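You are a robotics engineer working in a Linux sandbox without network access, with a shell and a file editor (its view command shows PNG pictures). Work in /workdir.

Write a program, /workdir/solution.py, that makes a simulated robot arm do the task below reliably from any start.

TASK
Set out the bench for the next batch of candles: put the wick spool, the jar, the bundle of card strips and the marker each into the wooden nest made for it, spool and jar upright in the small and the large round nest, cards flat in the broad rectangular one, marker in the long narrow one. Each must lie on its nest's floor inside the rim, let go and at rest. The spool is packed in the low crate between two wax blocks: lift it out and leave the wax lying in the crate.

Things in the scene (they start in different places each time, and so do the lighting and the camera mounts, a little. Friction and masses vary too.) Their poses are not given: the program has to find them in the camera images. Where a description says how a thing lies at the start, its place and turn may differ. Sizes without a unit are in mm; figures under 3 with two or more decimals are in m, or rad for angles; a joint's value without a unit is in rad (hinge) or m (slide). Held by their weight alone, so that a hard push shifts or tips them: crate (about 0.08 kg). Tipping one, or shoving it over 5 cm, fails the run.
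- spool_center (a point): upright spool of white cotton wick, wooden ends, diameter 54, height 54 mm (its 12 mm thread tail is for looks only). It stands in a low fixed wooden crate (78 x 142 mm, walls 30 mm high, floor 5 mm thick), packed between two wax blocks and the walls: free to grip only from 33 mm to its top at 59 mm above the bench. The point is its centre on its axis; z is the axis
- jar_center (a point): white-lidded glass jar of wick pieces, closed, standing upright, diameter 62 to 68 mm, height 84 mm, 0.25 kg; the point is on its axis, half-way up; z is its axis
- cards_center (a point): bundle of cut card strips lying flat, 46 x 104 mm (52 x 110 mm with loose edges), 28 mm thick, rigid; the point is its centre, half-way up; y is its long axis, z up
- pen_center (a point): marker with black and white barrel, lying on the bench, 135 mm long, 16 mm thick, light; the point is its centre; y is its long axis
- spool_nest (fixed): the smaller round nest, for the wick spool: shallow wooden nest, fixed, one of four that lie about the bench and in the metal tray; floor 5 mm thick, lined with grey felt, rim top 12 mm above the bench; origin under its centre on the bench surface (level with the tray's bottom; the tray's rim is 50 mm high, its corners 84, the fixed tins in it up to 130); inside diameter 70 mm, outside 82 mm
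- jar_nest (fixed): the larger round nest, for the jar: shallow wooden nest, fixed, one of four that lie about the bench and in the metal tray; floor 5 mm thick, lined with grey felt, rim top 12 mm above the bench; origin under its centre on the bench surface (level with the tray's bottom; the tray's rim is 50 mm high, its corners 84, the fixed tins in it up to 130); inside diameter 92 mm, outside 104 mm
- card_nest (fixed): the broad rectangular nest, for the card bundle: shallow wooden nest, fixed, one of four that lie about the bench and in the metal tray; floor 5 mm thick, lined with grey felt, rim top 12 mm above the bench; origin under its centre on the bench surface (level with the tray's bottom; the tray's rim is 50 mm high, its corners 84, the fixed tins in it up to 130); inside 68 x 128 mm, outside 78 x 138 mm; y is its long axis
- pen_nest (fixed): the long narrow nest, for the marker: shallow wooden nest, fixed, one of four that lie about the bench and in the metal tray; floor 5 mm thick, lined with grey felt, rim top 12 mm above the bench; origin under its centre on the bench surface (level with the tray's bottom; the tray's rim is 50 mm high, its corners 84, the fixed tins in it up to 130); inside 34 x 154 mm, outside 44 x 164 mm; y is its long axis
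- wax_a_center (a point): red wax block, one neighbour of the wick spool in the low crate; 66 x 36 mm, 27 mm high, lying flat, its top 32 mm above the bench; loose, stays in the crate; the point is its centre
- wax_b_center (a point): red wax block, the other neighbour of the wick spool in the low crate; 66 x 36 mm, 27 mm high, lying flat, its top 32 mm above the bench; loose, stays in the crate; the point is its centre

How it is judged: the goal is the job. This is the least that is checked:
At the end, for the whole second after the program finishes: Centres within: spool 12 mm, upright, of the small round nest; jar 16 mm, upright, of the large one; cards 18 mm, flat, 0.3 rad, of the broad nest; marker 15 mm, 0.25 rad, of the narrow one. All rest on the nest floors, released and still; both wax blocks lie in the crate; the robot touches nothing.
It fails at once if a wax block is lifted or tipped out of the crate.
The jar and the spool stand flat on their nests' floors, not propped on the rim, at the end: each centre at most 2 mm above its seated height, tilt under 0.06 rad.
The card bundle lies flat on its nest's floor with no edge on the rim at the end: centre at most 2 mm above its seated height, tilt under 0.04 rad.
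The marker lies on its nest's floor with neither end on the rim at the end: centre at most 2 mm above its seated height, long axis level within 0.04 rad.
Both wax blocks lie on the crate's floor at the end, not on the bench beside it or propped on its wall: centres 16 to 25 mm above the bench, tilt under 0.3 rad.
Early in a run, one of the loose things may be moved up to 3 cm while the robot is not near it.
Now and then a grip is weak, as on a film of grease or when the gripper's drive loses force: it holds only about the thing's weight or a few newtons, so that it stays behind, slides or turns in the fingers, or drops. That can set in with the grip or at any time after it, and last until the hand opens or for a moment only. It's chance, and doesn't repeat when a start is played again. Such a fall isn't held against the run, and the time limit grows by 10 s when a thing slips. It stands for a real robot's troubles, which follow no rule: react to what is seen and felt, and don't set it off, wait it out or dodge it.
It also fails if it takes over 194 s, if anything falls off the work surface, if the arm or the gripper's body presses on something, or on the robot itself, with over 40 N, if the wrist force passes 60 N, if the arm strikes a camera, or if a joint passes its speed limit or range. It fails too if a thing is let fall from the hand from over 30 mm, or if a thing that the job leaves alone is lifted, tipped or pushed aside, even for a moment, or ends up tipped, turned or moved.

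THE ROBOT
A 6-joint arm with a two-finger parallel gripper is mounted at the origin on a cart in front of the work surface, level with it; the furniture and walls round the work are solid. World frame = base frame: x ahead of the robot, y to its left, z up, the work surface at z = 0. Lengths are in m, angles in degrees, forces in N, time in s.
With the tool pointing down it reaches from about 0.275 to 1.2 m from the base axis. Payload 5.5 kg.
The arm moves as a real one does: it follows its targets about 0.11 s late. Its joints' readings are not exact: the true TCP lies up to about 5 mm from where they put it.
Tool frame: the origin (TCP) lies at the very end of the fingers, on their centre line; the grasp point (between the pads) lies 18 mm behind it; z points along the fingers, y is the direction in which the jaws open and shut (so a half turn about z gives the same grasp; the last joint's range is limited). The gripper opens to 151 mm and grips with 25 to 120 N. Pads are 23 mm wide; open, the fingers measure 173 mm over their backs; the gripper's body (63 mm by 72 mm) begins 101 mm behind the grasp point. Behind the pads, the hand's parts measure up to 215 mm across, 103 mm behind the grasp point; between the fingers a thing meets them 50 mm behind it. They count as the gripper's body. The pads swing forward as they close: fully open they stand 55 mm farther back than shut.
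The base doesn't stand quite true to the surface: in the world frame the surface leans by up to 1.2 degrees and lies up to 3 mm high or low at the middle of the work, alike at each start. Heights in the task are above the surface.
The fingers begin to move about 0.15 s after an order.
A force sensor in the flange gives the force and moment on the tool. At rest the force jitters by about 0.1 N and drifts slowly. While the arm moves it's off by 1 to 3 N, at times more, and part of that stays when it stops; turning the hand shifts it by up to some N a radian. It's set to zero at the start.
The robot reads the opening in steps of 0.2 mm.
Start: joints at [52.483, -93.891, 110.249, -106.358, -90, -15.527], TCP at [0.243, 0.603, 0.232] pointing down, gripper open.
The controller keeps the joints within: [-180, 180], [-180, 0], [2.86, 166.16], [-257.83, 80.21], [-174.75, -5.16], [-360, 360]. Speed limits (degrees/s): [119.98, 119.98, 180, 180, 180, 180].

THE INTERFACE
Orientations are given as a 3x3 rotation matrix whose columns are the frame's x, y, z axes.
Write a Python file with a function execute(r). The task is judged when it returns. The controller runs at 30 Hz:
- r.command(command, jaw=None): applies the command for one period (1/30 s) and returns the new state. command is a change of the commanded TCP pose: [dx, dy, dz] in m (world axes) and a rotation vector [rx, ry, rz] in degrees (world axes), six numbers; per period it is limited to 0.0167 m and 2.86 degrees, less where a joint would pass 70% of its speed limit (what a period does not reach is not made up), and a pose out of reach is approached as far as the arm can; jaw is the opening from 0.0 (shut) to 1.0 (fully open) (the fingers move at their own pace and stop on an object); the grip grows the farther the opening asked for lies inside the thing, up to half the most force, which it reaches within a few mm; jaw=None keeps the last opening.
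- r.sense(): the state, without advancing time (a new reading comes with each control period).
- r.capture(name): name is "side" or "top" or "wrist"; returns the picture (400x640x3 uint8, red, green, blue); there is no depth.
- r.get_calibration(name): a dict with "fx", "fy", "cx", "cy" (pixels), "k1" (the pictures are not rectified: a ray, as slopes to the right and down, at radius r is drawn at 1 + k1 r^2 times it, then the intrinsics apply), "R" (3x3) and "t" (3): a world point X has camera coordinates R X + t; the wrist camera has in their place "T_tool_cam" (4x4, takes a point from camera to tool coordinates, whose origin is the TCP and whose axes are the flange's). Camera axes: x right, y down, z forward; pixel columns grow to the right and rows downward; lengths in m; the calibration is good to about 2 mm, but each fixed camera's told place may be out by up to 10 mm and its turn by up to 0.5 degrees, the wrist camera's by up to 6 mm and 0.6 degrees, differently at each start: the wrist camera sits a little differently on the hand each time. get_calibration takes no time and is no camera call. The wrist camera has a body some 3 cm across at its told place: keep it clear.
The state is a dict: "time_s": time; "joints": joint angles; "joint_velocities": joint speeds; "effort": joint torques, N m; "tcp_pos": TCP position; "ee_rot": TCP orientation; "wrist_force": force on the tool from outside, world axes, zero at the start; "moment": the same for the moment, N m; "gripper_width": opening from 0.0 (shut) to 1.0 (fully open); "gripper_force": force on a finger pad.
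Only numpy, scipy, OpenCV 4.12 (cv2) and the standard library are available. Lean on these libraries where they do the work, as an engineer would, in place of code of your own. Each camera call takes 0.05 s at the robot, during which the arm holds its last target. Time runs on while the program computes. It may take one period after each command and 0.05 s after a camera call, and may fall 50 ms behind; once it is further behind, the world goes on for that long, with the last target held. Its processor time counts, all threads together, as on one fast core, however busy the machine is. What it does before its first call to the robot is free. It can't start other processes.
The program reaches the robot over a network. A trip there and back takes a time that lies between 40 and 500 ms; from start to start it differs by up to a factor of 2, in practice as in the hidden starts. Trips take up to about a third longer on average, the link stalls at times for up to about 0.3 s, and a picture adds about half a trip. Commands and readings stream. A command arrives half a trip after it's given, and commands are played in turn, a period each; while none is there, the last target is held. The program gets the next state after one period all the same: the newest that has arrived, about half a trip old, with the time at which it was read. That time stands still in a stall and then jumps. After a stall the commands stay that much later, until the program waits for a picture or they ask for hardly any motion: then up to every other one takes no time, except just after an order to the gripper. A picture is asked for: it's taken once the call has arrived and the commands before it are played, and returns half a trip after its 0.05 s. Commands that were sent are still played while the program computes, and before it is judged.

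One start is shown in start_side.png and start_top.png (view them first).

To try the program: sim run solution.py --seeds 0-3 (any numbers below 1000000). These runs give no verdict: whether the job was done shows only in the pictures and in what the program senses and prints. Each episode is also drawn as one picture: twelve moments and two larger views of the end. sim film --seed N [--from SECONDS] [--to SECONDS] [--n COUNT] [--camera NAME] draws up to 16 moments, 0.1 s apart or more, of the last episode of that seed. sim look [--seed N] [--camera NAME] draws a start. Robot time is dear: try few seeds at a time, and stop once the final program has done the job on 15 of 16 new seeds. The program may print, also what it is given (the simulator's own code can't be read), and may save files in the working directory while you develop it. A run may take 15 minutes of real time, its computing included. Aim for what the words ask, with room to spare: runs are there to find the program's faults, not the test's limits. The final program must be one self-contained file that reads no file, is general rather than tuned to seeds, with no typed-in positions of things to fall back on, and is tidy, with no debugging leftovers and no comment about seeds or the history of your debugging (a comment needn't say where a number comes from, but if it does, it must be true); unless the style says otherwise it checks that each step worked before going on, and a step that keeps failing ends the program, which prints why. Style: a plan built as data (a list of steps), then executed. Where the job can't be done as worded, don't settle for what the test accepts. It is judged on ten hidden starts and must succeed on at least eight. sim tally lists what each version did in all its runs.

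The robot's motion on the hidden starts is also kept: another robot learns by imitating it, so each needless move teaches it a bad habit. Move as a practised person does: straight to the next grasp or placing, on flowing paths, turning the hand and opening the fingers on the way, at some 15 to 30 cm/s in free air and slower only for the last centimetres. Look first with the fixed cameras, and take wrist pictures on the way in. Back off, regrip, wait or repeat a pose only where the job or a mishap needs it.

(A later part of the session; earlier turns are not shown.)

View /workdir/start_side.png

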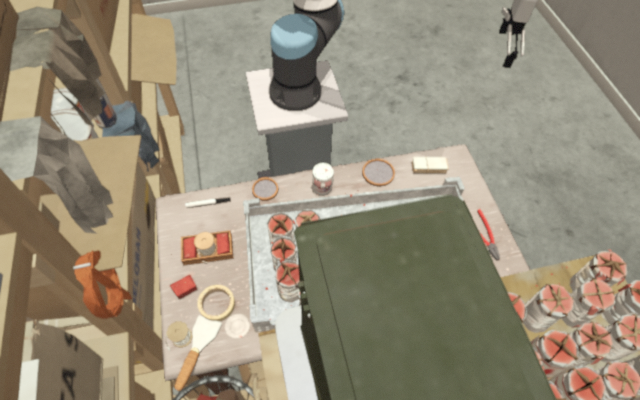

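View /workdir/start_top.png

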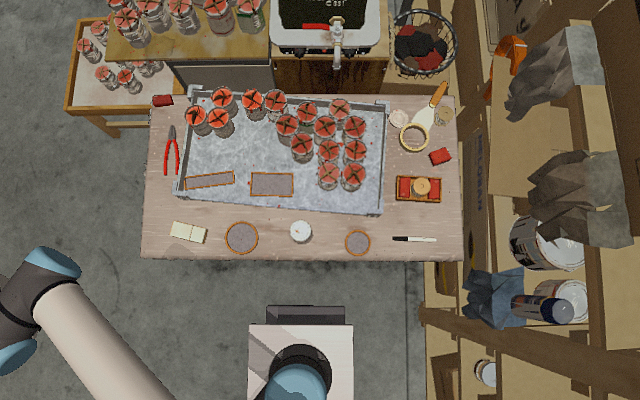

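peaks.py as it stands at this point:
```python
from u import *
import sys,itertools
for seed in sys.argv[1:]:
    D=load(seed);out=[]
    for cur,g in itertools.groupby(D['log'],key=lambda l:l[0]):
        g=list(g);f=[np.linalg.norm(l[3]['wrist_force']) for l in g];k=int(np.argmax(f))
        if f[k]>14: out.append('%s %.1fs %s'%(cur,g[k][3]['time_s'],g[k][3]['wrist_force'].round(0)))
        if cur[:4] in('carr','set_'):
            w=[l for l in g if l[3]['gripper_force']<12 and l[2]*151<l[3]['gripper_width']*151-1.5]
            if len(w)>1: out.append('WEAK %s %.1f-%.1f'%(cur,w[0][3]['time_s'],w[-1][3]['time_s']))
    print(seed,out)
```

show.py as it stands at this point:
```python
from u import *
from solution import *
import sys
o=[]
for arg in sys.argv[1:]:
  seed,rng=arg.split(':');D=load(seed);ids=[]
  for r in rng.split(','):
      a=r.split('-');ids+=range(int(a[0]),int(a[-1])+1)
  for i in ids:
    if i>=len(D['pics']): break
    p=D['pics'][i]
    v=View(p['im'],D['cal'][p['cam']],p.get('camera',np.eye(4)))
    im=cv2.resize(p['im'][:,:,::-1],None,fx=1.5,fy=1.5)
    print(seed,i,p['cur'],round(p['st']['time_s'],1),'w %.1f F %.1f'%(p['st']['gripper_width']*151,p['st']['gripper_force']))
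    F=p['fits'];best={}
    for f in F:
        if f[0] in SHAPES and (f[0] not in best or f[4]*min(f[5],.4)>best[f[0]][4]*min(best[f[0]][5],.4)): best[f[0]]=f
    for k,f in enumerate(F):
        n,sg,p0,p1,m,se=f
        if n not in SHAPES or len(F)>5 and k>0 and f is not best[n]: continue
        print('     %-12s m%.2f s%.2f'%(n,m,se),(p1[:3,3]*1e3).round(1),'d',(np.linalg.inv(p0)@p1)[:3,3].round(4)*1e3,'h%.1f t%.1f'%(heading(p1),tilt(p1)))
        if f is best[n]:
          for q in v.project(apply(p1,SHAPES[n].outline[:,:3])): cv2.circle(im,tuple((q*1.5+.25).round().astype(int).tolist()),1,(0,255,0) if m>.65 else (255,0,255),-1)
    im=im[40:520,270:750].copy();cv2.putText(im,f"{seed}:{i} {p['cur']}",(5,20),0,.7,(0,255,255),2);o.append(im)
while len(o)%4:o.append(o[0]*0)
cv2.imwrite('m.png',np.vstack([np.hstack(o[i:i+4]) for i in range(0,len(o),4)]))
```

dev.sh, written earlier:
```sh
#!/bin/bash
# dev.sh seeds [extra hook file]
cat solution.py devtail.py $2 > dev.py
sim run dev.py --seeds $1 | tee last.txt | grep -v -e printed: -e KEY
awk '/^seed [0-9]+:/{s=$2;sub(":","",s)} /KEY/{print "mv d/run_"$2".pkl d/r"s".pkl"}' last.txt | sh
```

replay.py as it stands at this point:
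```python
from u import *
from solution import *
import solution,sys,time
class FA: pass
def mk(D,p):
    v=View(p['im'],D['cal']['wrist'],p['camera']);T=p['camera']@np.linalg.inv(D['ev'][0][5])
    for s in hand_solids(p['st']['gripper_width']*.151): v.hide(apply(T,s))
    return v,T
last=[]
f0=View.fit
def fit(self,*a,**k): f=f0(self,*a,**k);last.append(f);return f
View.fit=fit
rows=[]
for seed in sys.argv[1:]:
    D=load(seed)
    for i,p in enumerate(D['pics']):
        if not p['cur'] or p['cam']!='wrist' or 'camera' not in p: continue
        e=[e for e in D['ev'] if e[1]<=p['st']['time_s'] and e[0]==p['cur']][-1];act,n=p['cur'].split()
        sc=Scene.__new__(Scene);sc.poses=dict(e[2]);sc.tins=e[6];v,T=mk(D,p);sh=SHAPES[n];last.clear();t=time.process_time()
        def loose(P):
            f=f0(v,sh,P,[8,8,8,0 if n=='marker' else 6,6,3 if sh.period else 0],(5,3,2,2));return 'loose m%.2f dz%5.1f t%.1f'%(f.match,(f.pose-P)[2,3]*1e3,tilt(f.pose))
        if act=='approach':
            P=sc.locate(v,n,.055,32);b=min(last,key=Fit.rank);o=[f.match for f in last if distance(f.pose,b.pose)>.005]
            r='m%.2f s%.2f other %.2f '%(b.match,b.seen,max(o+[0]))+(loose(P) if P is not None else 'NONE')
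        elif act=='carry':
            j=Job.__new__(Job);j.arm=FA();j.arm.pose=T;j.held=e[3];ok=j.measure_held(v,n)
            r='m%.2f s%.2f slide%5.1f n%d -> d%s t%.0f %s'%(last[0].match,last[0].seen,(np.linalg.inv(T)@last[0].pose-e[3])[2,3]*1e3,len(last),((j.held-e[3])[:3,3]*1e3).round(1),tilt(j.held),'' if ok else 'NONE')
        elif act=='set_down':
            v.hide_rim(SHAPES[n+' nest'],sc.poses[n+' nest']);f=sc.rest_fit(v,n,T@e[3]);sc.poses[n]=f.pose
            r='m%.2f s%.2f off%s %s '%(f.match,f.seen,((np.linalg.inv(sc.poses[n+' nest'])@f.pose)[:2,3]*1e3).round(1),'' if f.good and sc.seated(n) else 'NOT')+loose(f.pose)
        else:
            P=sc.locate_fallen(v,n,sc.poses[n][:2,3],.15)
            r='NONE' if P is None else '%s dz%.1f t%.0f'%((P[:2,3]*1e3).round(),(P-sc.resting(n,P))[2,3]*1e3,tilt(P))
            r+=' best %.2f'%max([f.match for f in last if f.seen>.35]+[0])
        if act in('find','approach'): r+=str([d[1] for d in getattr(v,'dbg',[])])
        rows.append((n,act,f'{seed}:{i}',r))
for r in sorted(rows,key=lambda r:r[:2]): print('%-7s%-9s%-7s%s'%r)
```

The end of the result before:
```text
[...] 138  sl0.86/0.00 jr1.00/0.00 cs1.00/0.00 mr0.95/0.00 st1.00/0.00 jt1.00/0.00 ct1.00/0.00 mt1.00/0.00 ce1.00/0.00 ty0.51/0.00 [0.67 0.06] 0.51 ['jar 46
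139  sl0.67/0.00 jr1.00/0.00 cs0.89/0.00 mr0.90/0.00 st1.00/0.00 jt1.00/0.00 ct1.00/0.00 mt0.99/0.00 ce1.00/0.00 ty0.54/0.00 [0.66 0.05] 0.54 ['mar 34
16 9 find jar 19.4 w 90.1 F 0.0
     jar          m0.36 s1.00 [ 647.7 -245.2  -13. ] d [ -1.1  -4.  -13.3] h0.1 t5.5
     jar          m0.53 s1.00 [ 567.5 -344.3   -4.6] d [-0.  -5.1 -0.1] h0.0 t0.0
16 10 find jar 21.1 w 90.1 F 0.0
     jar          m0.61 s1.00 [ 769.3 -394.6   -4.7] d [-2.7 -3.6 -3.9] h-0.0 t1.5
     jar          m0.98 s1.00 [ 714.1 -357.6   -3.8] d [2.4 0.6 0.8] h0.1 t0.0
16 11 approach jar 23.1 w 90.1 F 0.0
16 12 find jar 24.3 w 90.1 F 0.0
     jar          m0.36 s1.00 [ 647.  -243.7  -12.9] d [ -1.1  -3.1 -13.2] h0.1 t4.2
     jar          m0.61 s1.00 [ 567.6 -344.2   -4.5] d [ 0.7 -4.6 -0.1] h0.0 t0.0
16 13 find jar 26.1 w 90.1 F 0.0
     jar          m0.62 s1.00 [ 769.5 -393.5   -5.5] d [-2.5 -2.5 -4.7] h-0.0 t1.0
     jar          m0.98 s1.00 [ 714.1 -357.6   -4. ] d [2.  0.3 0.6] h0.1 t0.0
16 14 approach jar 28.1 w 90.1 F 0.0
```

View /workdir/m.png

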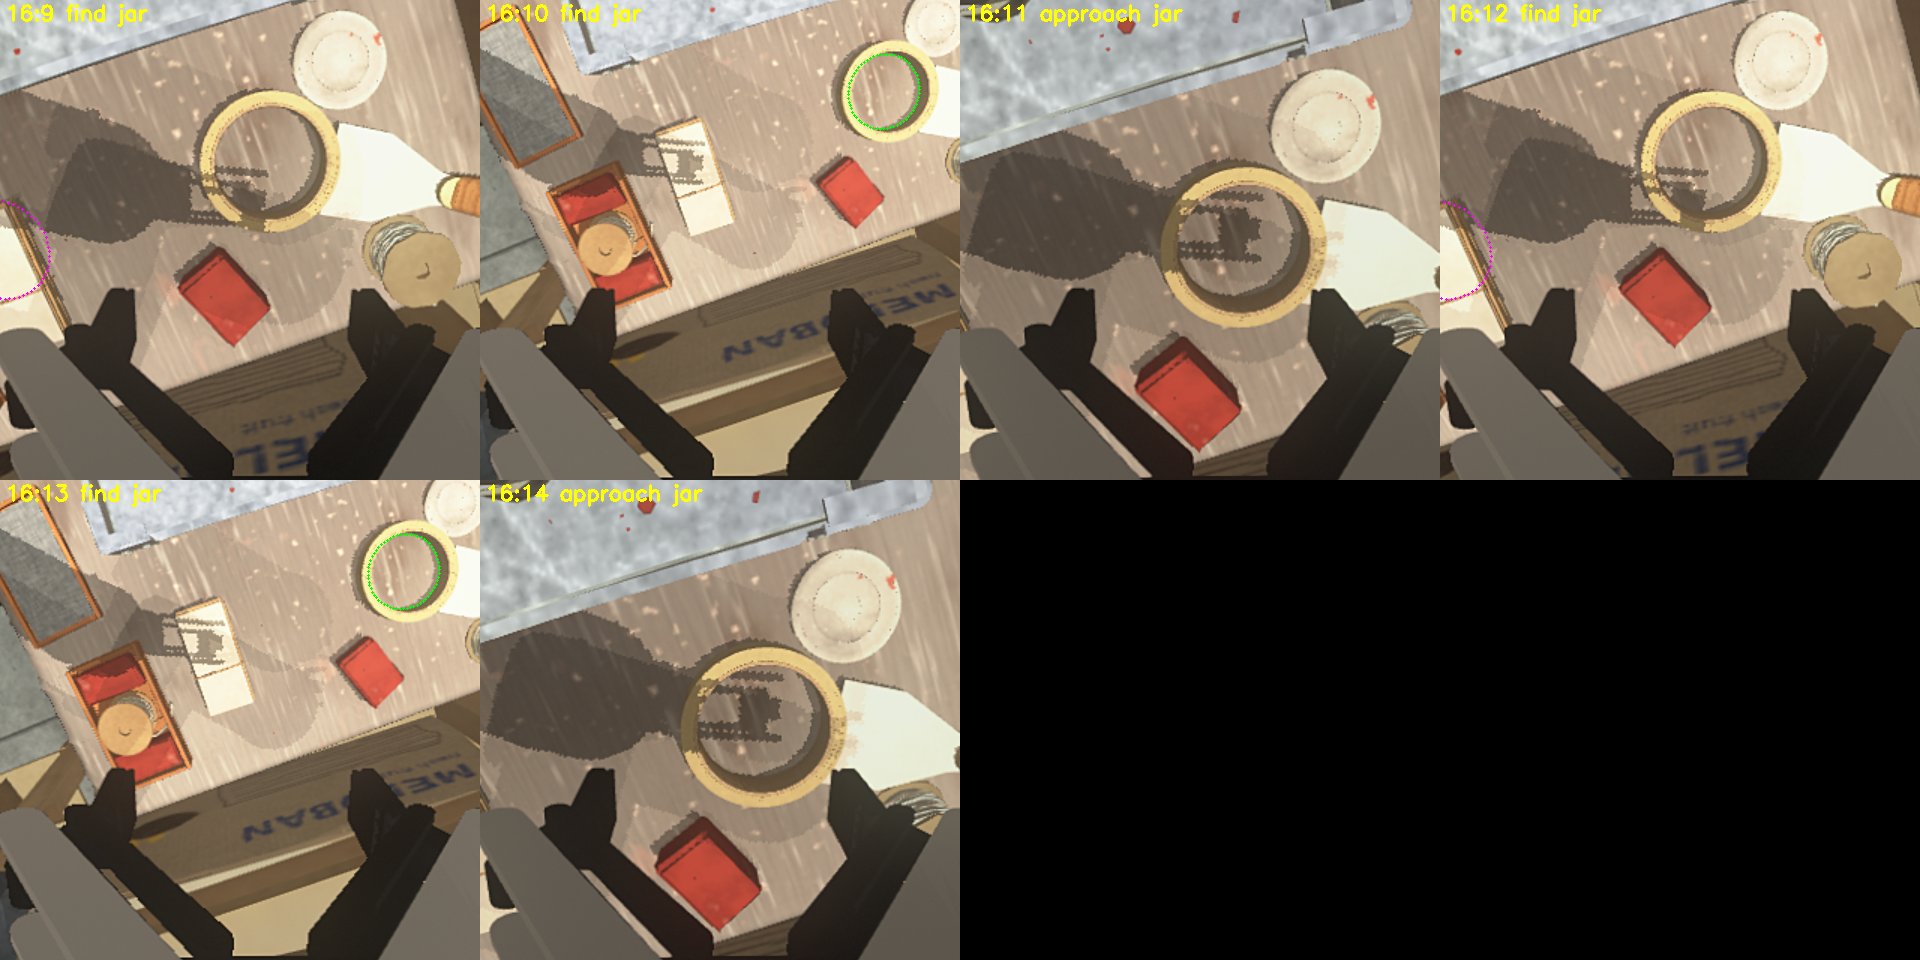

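```bash
cd /workdir && sed -i 's/sc.poses\[n\]=f.pose$/sc.poses[n]=sc.resting(n,f.pose)/' replay.py && python3 replay.py 7 8 9 10 11 12 13 14 | grep -c -e NONE -e NOT; python3 replay.py 7 8 9 10 11 12 13 14 | grep -e NONE -e NOT
cat > hook3.py <<'E'
_rng=np.random.default_rng(); _plan={}; _cnt={}
def CMD(R,c,jaw):
    if not R.cur.startswith('carry'): return c,jaw
    n=R.cur.split()[1]; job=R.job
    if n not in _plan:
        _plan[n]=int(_rng.uniform(1,6) if n in('jar','spool') else _rng.uniform(8,26)); _cnt[n]=0
    _cnt[n]+=1
    if 0<=_cnt[n]-_plan[n]<8:
        if _cnt[n]==_plan[n]: print('DROP',n,job.arm.pose[:3,3]*1e3,'t=%.1f'%job.arm.state['time_s'])
        return c,(job.held_width+{'spool':.0032,'cards':.0034,'jar':.0045,'marker':.0065}[n])/.151
    return c,jaw
E
./dev.sh 17-19 hook3.py
```

```text
0
seed 17: ran (50.27 s, 1.2 s of it while the program computed)
  peaks (forces smoothed over 0.04 s; joint_speed as a share of its limit): {'wrist_N': 52.36, 'joint_speed': 0.36}
    DROP cards [417.2 355.3  71.7] t=5.6
    carry cards: it slipped out of the fingers
    DROP jar [ 444.8 -459.4   32.8] t=19.4
    DROP marker [435.6  96.5  76.5] t=29.7
    DROP spool [ 542.9 -369.8   29.7] t=37.3
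    carry spool: it slipped out of the fingers
    All four things lie in their nests.
    t=48.8
seed 18: ran (11.54 s, 1.05 s of it while the program computed)
  peaks (forces smoothed over 0.04 s; joint_speed as a share of its limit): {'wrist_N': 13.55, 'joint_speed': 0.22}
    DROP cards [469.9 332.2 110. ] t=6.3
    carry cards: it slipped out of the fingers
    Stopped: there is no room for the fingers beside the cards.
    t=10.1
seed 19: ran (55.38 s, 1.07 s of it while the program computed)
  peaks (forces smoothed over 0.04 s; joint_speed as a share of its limit): {'wrist_N': 19.4, 'joint_speed': 0.33}
    DROP marker [434.5 355.   76.1] t=5.5
    DROP cards [406.2 -31.7  15.2] t=11.9
    carry cards: it slipped out of the fingers
    DROP spool [ 522.4 -388.4   28.3] t=25.1
    carry spool: it slipped out of the fingers
    DROP jar [ 395.8 -372.6   34. ] t=37.0
    carry jar: it slipped out of the fingers
    carry jar: it slipped out of the fingers
    All four things lie in their nests.
    t=53.9
seed 17 drawn, picture: /workdir/pics/film_53_17.png
seed 18 drawn, picture: /workdir/pics/film_53_18.png
seed 19 drawn, picture: /workdir/pics/film_53_19.png
3 run
```

```bash
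cd /workdir && python3 peaks.py 17; python3 show.py 18:2-6,17:2-9
```

View /workdir/m.png

View /workdir/pics/film_53_18.png

```text
17 ['WEAK carry cards 6.1-6.4', 'grasp cards 11.1s [-11.  -5.  34.]', 'set_down cards 15.5s [-7.  9. 46.]', 'grasp jar 19.4s [-4.  7. 32.]', 'WEAK carry jar 19.9-20.1', 'set_down jar 24.6s [-10.  -2.  53.]', 'grasp marker 28.8s [-8.  4. 30.]', 'carry marker 28.9s [-3.  2. 16.]', 'WEAK carry marker 30.1-30.3', 'grasp spool 37.2s [-8.  8. 34.]', 'WEAK carry spool 37.7-38.0']
Traceback (most recent call last):
  File "/workdir/show.py", line 6, in <module>
    seed,rng=arg.split(':');D=load(seed);ids=[]
    ^^^^^^^^
ValueError: too many values to unpack (expected 2)
```

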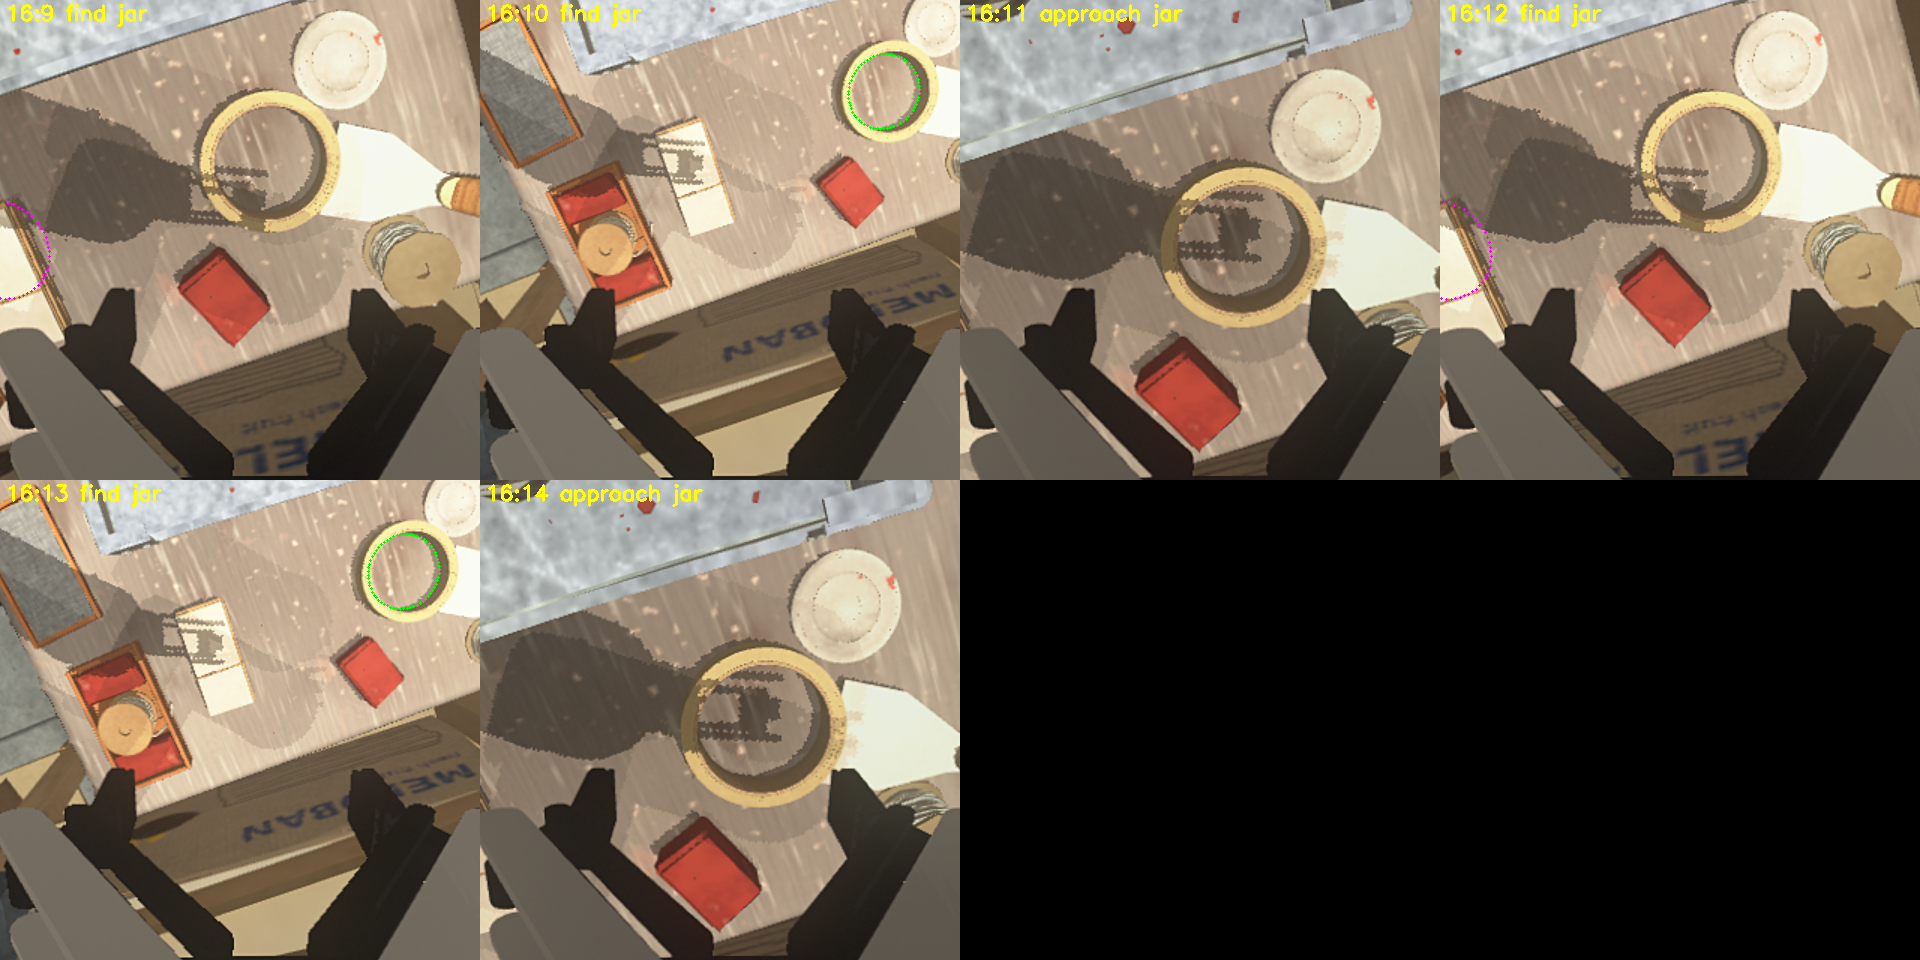

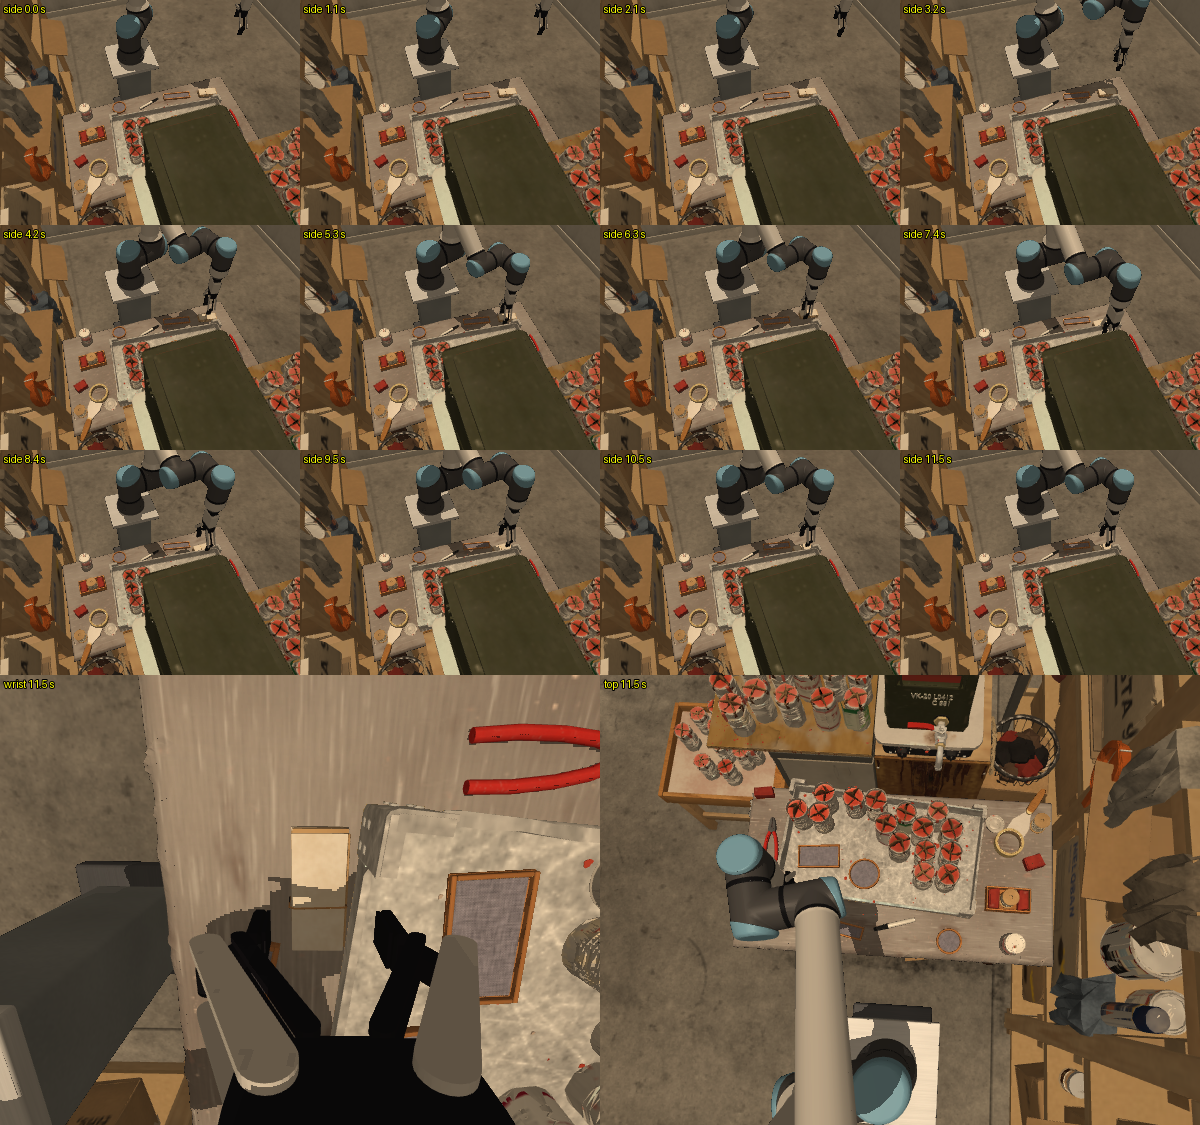

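```bash
cd /workdir && cat grip.py u.py; python3 grip.py 17 14.3 16.2 1;python3 grip.py 17 23.3 25.2 1; python3 replay.py 17 19; python3 show.py 17:2-9
```

View /workdir/m.png

```text
from u import *
import sys
D=load(sys.argv[1]);t0,t1=float(sys.argv[2]),float(sys.argv[3]);k=int(sys.argv[4]) if len(sys.argv)>4 else 1
for cur,c,j,s in D['log'][::k]:
    if t0<s['time_s']<t1: print('%-16s %.2f v%4.0f jaw %.1f w %.1f F %.1f'%(cur,s['time_s'],np.linalg.norm(c[:3])*3e4,j*151,s['gripper_width']*151,s['gripper_force']),(s['tcp_pos']*1e3).round(1),s['wrist_force'].round(1))
import cv2,numpy as np,pickle
np.set_printoptions(precision=4,suppress=True,linewidth=160)
def proj(c,R,t,P):
    p=P@R.T+t; q=p[...,:2]/p[...,2:]; r2=(q**2).sum(-1,keepdims=True)
    return q*(1+c['k1']*r2)*[c['fx'],c['fy']]+[c['cx'],c['cy']]
def ortho(im,c,R,t,z,xr,yr,res):
    X,Y=np.meshgrid(np.arange(xr[1],xr[0],-res),np.arange(yr[1],yr[0],-res),indexing='ij')
    uv=proj(c,R,t,np.dstack([X,Y,X*0+z])).astype(np.float32)
    return cv2.remap(im,uv[...,0],uv[...,1],cv2.INTER_CUBIC)
def load(seed):
    D=dict(log=[],pics=[],ev=[]);f=open(f'd/r{seed}.pkl','rb')
    while True:
        try: a=pickle.load(f)
        except Exception: return D
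        if a[0]=='log': D['log'].append((a[1],np.array(a[2]),a[3],a[4]))
        elif a[0]=='cal': D['cal']=a[1]
        elif a[0]=='pic': D['pics'].append(a[1])
        elif a[0]=='fit': D['pics'][-1]['camera']=a[1];D['pics'][-1]['fits'].append(a[2])
        elif a[0]=='ev': D['ev'].append(a[1])
set_down cards   14.32 v  90 jaw 37.0 w 43.4 F 61.8 [ 383.4 -226.1   83.3] [-1.1 -0.1 -0.5]
set_down cards   14.35 v 116 jaw 37.0 w 43.4 F 61.8 [ 383.4 -226.1   83.3] [-1.2  0.1 -0.3]
set_down cards   14.38 v 139 jaw 37.0 w 43.4 F 61.8 [ 383.5 -226.1   83.3] [-1.1  0.1 -0.3]
set_down cards   14.43 v 156 jaw 37.0 w 43.4 F 61.8 [ 383.5 -226.2   83.2] [-1.4  0.3 -0.3]
set_down cards   14.45 v 166 jaw 37.0 w 43.4 F 61.8 [ 383.6 -226.3   83.1] [-1.3  0.3 -0.1]
set_down cards   14.49 v 171 jaw 37.0 w 43.4 F 61.8 [ 383.8 -226.6   82.4] [-1.2  0.4  0.3]
set_down cards   14.52 v 173 jaw 37.0 w 43.4 F 61.8 [ 384.1 -227.    81.8] [-1.  -0.   0.3]
set_down cards   14.55 v 171 jaw 37.0 w 43.4 F 61.8 [ 384.7 -227.8   80.5] [-2.1  0.1  0.4]
set_down cards   14.58 v 166 jaw 37.0 w 43.4 F 61.8 [ 385.5 -228.8   78.5] [-1.5  0.3  0.8]
set_down cards   14.62 v 155 jaw 37.0 w 43.4 F 61.8 [ 386.7 -230.5   75. ] [-0.5  0.3  0.7]
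set_down cards   14.65 v 139 jaw 45.0 w 43.4 F 61.8 [ 387.6 -231.7   72.3] [-0.8 -0.   1.6]
set_down cards   14.69 v 121 jaw 45.0 w 43.4 F 61.8 [ 389.  -233.6   67.3] [-1.5 -0.6 -0.3]
set_down cards   14.72 v 101 jaw 45.0 w 43.4 F 61.8 [ 389.7 -234.7   64. ] [-1.9  0.1  1. ]
set_down cards   14.75 v  83 jaw 45.0 w 43.4 F 61.8 [ 390.6 -236.    59.3] [-1.1 -0.7 -0. ]
set_down cards   14.79 v  67 jaw 45.0 w 43.4 F 61.8 [ 391.5 -237.2   52.8] [-1.4 -1.  -0.6]
set_down cards   14.79 v  54 jaw 45.0 w 43.4 F 61.8 [ 391.5 -237.2   52.8] [-1.4 -1.  -0.6]
set_down cards   14.79 v  44 jaw 45.0 w 43.4 F 61.8 [ 391.5 -237.2   52.8] [-1.4 -1.  -0.6]
set_down cards   14.79 v  36 jaw 45.0 w 43.4 F 61.8 [ 391.5 -237.2   52.8] [-1.4 -1.  -0.6]
set_down cards   14.79 v  29 jaw 45.0 w 43.4 F 61.8 [ 391.5 -237.2   52.8] [-1.4 -1.  -0.6]
set_down cards   14.96 v  21 jaw 45.0 w 43.4 F 61.8 [ 392.7 -238.8   27.4] [-1.3 -0.7 -1.8]
set_down cards   14.97 v  14 jaw 45.0 w 44.0 F 48.0 [ 392.6 -238.8   25.6] [-1.4 -1.3 -2.7]
set_down cards   15.02 v   8 jaw 45.0 w 45.1 F 23.0 [ 392.5 -238.6   22.4] [-1.1 -0.6 -2.1]
set_down cards   15.04 v   4 jaw 45.0 w 45.1 F 22.0 [ 392.4 -238.5   21.4] [-0.8 -0.2 -1.7]
set_down cards   15.08 v   1 jaw 45.0 w 45.1 F 21.8 [ 392.5 -238.6   20.3] [-0.6 -0.2  0.6]
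set_down cards   15.12 v   0 jaw 45.0 w 45.1 F 21.8 [ 392.7 -238.9   19.3] [-0.6 -0.2  1.3]
set_down cards   15.15 v   0 jaw 55.4 w 45.1 F 21.8 [ 392.8 -239.    17.7] [-0.7 -0.5  0.3]
set_down cards   15.19 v   0 jaw 55.4 w 45.1 F 21.8 [ 392.8 -239.    15.5] [-1.2 -0.1 -0.3]
set_down cards   15.22 v   0 jaw 55.4 w 45.1 F 21.8 [ 392.8 -239.    14.2] [-1.1 -0.1 -0.9]
set_down cards   15.25 v   0 jaw 55.4 w 45.1 F 21.8 [ 392.8 -238.9   12.7] [-0.9  0.1 -0.5]
set_down cards   15.29 v   0 jaw 55.4 w 45.1 F 21.9 [ 392.7 -238.9   11.1] [-1.5 -0.1  0.3]
set_down cards   15.32 v   0 jaw 55.4 w 45.1 F 25.1 [ 393.  -239.2   10.5] [-5.3  6.5 35.6]
set_down cards   15.36 v   0 jaw 55.4 w 45.1 F 24.2 [ 393.5 -239.9   10.5] [-3.1  4.6 30.7]
set_down cards   15.38 v   0 jaw 55.4 w 45.1 F 25.7 [ 393.7 -240.1   10.5] [-6.   8.6 43.5]
set_down cards   15.42 v   0 jaw 55.4 w 45.1 F 25.3 [ 394.1 -240.6   10.4] [-5.7  7.5 41.3]
set_down cards   15.46 v   0 jaw 55.4 w 45.1 F 25.9 [ 394.2 -240.8   10.4] [-6.6  8.8 46.2]
set_down cards   15.49 v   0 jaw 55.4 w 45.1 F 25.7 [ 394.3 -240.9   10.4] [-6.5  8.6 44.9]
set_down cards   15.51 v   0 jaw 55.4 w 45.1 F 25.7 [ 394.3 -240.9   10.4] [-6.6  8.4 44.8]
approach jar     16.00 v   1 jaw 55.4 w 55.3 F 0.0 [ 392.8 -239.     8.3] [-1.  -0.3  0.4]
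approach jar     16.03 v   4 jaw 55.4 w 55.3 F 0.0 [ 392.8 -239.     8.3] [-1.1 -0.5  0.4]
approach jar     16.07 v  11 jaw 55.4 w 55.3 F 0.0 [ 392.8 -239.     8.3] [-0.9 -0.4  0.4]
approach jar     16.11 v  22 jaw 55.4 w 55.3 F 0.0 [ 392.8 -239.     8.3] [-1.  -0.3  0.4]
approach jar     16.13 v  39 jaw 55.4 w 55.3 F 0.0 [ 392.8 -239.     8.3] [-1.  -0.4  0.4]
approach jar     16.16 v  62 jaw 55.4 w 55.3 F 0.0 [ 392.8 -239.     8.3] [-1.2 -0.6  0.5]
set_down jar     23.53 v   1 jaw 51.0 w 60.0 F 68.0 [630.1 275.7 119.3] [-1.  -0.3 -2.6]
set_down jar     23.57 v   6 jaw 51.0 w 60.0 F 68.0 [630.1 275.7 119.3] [-0.9 -0.4 -2.5]
set_down jar     23.60 v  15 jaw 51.0 w 60.0 F 68.0 [630.1 275.7 119.3] [-1.  -0.3 -2.5]
set_down jar     23.63 v  29 jaw 51.0 w 60.0 F 68.0 [630.1 275.7 119.3] [-1.  -0.4 -2.4]
set_down jar     23.68 v  49 jaw 51.0 w 60.0 F 68.0 [630.1 275.7 119.3] [-1.1 -0.4 -2.3]
set_down jar     23.71 v  72 jaw 51.0 w 60.0 F 68.0 [630.1 275.7 119.3] [-1.  -0.3 -2.4]
set_down jar     23.73 v  97 jaw 51.0 w 60.0 F 68.0 [630.2 275.6 119.3] [-1.  -0.4 -2.5]
set_down jar     23.77 v 122 jaw 51.0 w 60.0 F 68.0 [630.2 275.6 119.3] [-0.9 -0.8 -2.4]
set_down jar     23.81 v 142 jaw 51.0 w 60.0 F 68.0 [630.2 275.6 119.2] [-1.5 -0.8 -2.2]
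set_down jar     23.84 v 156 jaw 51.0 w 60.0 F 68.0 [630.4 275.6 119.1] [-1.6 -1.  -2. ]
set_down jar     23.87 v 160 jaw 51.0 w 60.0 F 68.0 [630.5 275.5 118.8] [-1.6 -1.2 -1.9]
set_down jar     23.90 v 154 jaw 51.0 w 60.0 F 68.1 [631.  275.3 118.2] [-1.6 -0.9 -1.6]
set_down jar     23.93 v 140 jaw 61.9 w 60.0 F 68.1 [631.5 275.1 117.1] [-1.8 -0.8 -1.6]
set_down jar     23.98 v 122 jaw 61.9 w 60.0 F 68.1 [632.4 274.8 114.9] [-1.4 -0.5 -0.9]
set_down jar     24.01 v 103 jaw 61.9 w 60.0 F 68.1 [633.2 274.5 112.1] [-0.6  0.  -0.8]
set_down jar     24.04 v  84 jaw 61.9 w 60.0 F 68.1 [634.  274.3 108.7] [-0.1 -0.3 -0.5]
set_down jar     24.07 v  68 jaw 61.9 w 60.0 F 68.1 [634.5 274.1 105.7] [ 0.3 -0.4 -1.2]
set_down jar     24.11 v  55 jaw 61.9 w 60.0 F 68.1 [635.1 273.9  99.9] [-1.2  0.4 -2.1]
set_down jar     24.14 v  45 jaw 61.9 w 60.0 F 68.1 [635.4 273.8  94.9] [ 0.2 -0.3 -2.9]
set_down jar     24.17 v  37 jaw 61.9 w 60.0 F 68.1 [635.5 273.8  91.1] [-0.4 -0.4 -4.3]
set_down jar     24.20 v  29 jaw 61.9 w 60.0 F 68.1 [635.5 273.7  86.4] [ 0.  -1.4 -3.9]
set_down jar     24.24 v  22 jaw 61.9 w 60.0 F 68.1 [635.4 273.6  80.8] [-0.6 -1.8 -4.4]
set_down jar     24.27 v  15 jaw 61.9 w 61.5 F 29.1 [635.3 273.6  77.9] [-0.3 -1.4 -4.1]
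set_down jar     24.30 v   8 jaw 61.9 w 62.0 F 21.2 [635.3 273.5  74.6] [-0.5 -1.  -4.6]
set_down jar     24.34 v   4 jaw 61.9 w 62.0 F 22.0 [635.3 273.5  71.2] [-4.4 -7.8 15.9]
set_down jar     24.37 v   1 jaw 61.9 w 62.0 F 21.4 [635.7 273.3  69.9] [-1.6 -2.3 13.5]
set_down jar     24.41 v   0 jaw 61.9 w 62.0 F 23.1 [636.9 273.6  69. ] [-9.1 -3.  46.4]
set_down jar     24.43 v   0 jaw 73.5 w 62.0 F 23.1 [637.7 273.7  68.8] [-9.4 -2.3 46.4]
set_down jar     24.48 v   0 jaw 73.5 w 62.0 F 23.5 [638.4 273.9  68.2] [-10.   -2.5  48.2]
set_down jar     24.50 v   0 jaw 73.5 w 62.0 F 23.3 [638.6 273.9  67.8] [-10.1  -2.   46.1]
set_down jar     24.54 v   0 jaw 73.5 w 62.0 F 23.6 [638.8 274.   67.2] [-10.3  -1.7  46.8]
set_down jar     24.57 v   0 jaw 73.5 w 62.0 F 23.6 [638.8 274.   66.8] [-8.  -1.4 46.1]
set_down jar     24.60 v   0 jaw 73.5 w 62.0 F 23.9 [638.9 274.   66.6] [-9.6 -1.5 47.4]
set_down jar     24.63 v   0 jaw 73.5 w 62.0 F 24.2 [638.9 274.   66.5] [-10.2  -1.8  52.9]
set_down jar     24.67 v   0 jaw 73.5 w 62.0 F 24.1 [639.  274.1  66.5] [-10.2  -1.9  51.9]
set_down jar     24.71 v   0 jaw 73.5 w 62.0 F 24.1 [639.1 274.1  66.6] [-10.3  -1.9  52. ]
set_down jar     24.73 v   0 jaw 73.5 w 62.0 F 24.1 [639.1 274.1  66.5] [-10.4  -1.9  52. ]
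set_down jar     24.76 v   0 jaw 73.5 w 62.6 F 10.2 [639.1 274.1  66.5] [-2.2 -1.  27. ]
set_down jar     24.80 v   0 jaw 73.5 w 68.4 F 0.0 [637.7 273.9  64.9] [-1.1 -1.   0. ]
approach marker  25.18 v   1 jaw 73.5 w 73.5 F 0.0 [635.8 273.5  62.6] [-0.8 -0.2  0.3]
cards  approach 17:2   m0.99 s0.99 other 0.78 loose m0.99 dz  0.0 t1.5[]
cards  approach 17:4   m0.94 s0.80 other 0.71 loose m0.94 dz -0.5 t1.2[]
cards  approach 19:5   m0.89 s0.69 other 0.67 loose m0.97 dz  0.3 t1.5[]
cards  approach 19:7   m1.00 s1.00 other 0.52 loose m0.98 dz -0.7 t1.5[]
cards  carry    17:5   m0.80 s0.57 slide -4.0 n2 -> d[ 0.8 -0.  -0. ] t0 
cards  carry    19:8   m0.98 s0.57 slide -0.2 n2 -> d[ 0.6 -0.   0. ] t0 
cards  find     17:3   [401. 296.] dz0.0 t0 best 1.00[]
cards  find     19:6   [404. -33.] dz0.0 t0 best 1.00[]
cards  set_down 17:6   m0.98 s0.57 off[-2.8 -1.5]  loose m0.98 dz -0.4 t0.3
cards  set_down 19:9   m0.97 s0.66 off[-0.1  0.1]  loose m0.97 dz -0.1 t1.2
jar    approach 17:7   m1.00 s1.00 other 0.44 loose m0.98 dz  2.2 t3.2[]
jar    approach 19:15  m0.97 s1.00 other 0.50 loose m0.97 dz  4.0 t2.9[]
jar    approach 19:17  m1.00 s1.00 other 0.36 loose m0.95 dz  3.6 t3.5[]
jar    approach 19:19  m1.00 s1.00 other 0.38 loose m0.94 dz  3.4 t3.3[]
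jar    carry    17:8   m0.62 s0.53 slide  1.4 n41 -> d[ 8.9 -0.8 17.5] t4 
jar    carry    19:20  m0.94 s0.48 slide -5.1 n2 -> d[ 1.6 -0.2  0. ] t0 
jar    find     19:16  [ 395. -371.] dz0.0 t0 best 0.89[]
jar    find     19:18  [ 395. -371.] dz0.0 t0 best 0.89[]
jar    set_down 17:9   m0.86 s0.89 off[ 1.9 -3.3]  loose m0.84 dz -4.3 t7.0
jar    set_down 19:21  m0.95 s0.64 off[-1.  -0.6]  loose m0.95 dz  1.9 t1.0
marker approach 17:10  m1.00 s0.89 other 0.66 loose m1.00 dz  1.5 t0.9[]
marker approach 19:2   m1.00 s0.87 other 0.68 loose m1.00 dz  0.2 t1.4[]
marker carry    17:11  m1.00 s0.57 slide -1.6 n2 -> d[ 0.3 -0.6 -0. ] t0 
marker carry    19:3   m0.98 s0.57 slide -1.1 n2 -> d[-0.3 -0.5 -0. ] t0 
marker set_down 17:12  m1.00 s0.82 off[-0.2 -0.1]  loose m1.00 dz  1.4 t1.5
marker set_down 19:4   m0.99 s0.83 off[-0.1 -0.2]  loose m0.92 dz -1.2 t5.7
spool  approach 17:13  m0.94 s1.00 other 0.24 loose m0.94 dz -0.2 t0.4[]
spool  approach 17:15  m0.93 s1.00 other 0.27 loose m0.93 dz -0.3 t0.1[]
spool  approach 19:10  m0.91 s1.00 other 0.33 loose m0.91 dz  0.3 t0.4[]
spool  approach 19:12  m0.85 s1.00 other 0.31 loose m0.85 dz  0.0 t0.3[]
spool  carry    17:16  m0.97 s0.60 slide  1.5 n2 -> d[ 0.8 -0.2  0. ] t0 
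spool  carry    19:13  m0.97 s0.62 slide  1.0 n2 -> d[ 0.7 -0.2 -0. ] t0 
spool  find     17:14  [ 542. -369.] dz0.0 t0 best 0.84[]
spool  find     19:11  [ 522. -389.] dz0.0 t0 best 0.82[]
spool  set_down 17:17  m0.97 s0.77 off[-0.4 -0.4]  loose m0.97 dz -0.6 t0.5
spool  set_down 19:14  m0.97 s0.80 off[-0.5 -0.4]  loose m0.97 dz -0.3 t0.6
17 2 approach cards 3.5 w 69.9 F 0.0
     cards        m0.26 s0.96 [408.7 419.9   1. ] d [-2.1 -1.  -0. ] h99.4 t0.0
     cards        m0.99 s0.99 [420.7 414.2   1.2] d [ 1.3 -0.5  0.2] h98.0 t0.0
     cards        m0.58 s1.00 [414.5 458.1   1.4] d [ 1.3 -0.3  0.1] h97.9 t0.0
     cards        m0.78 s0.67 [424.5 387.3   0.8] d [ 0.5 -0.2 -0. ] h98.1 t0.0
17 3 find cards 8.2 w 90.1 F 0.0
     cards        m1.00 s0.76 [401.4 295.5   2.6] d [ 0.9  1.6 -1.5] h89.7 t1.8
17 4 approach cards 9.7 w 69.9 F 0.0
     cards        m0.88 s0.62 [402.  298.4   4.3] d [-2.9  1.3  0.1] h89.7 t6.4
     cards        m0.75 s0.59 [401.5 300.1   0.1] d [ 1.6  0.5 -0. ] h89.3 t0.0
     cards        m0.54 s0.56 [403.  305.6  36.4] d [ 4.3  0.7 14.2] h83.0 t12.9
     cards        m0.71 s0.62 [401.6 304.7   0.2] d [-1.1  1.3 -0. ] h89.4 t0.0
17 5 carry cards 14.1 w 43.4 F 61.8
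     cards        m0.80 s0.57 [ 383.4 -224.8   81.9] d [1.4 0.  4. ] h91.7 t0.0
     cards nest   m0.99 s0.29 [ 392.8 -238.2   -3.7] d [-0.1  0.7 -0. ] h91.6 t0.0
17 6 set_down cards 16.0 w 55.3 F 0.0
     cards        m0.98 s0.57 [ 394.3 -241.     1.3] d [-2.8 -1.5 -0. ] h91.4 t0.0
17 7 approach jar 18.0 w 90.1 F 0.0
     jar          m1.00 s1.00 [ 444.8 -459.4   -4.6] d [-0.6  0.6  0.7] h-0.0 t0.0
     spool        m0.98 s1.00 [ 542.  -370.2    0.3] d [-1.4  0.9 -0. ] h0.0 t0.0
17 8 carry jar 23.4 w 60.0 F 68.0
     jar          m0.62 s0.53 [630.1 279.7  80.1] d [ 4.   0.2 -1.4] h91.6 t0.0
     jar          m0.90 s0.62 [629.3 284.5  64. ] d [-2.4  0.3  0.8] h91.6 t3.7
     jar nest     m0.97 s0.56 [634.8 278.7  -0.1] d [ 4.4  3.  -0.1] h0.0 t0.0
     marker nest  m0.99 s1.00 [452.7 234.3  -0.5] d [ 2.8 -1.6 -0.2] h79.2 t0.0
17 9 set_down jar 25.1 w 73.5 F 0.0
     jar          m0.86 s0.89 [636.8 275.4   1.8] d [-3.3 -1.9 -3.2] h91.6 t0.0
```

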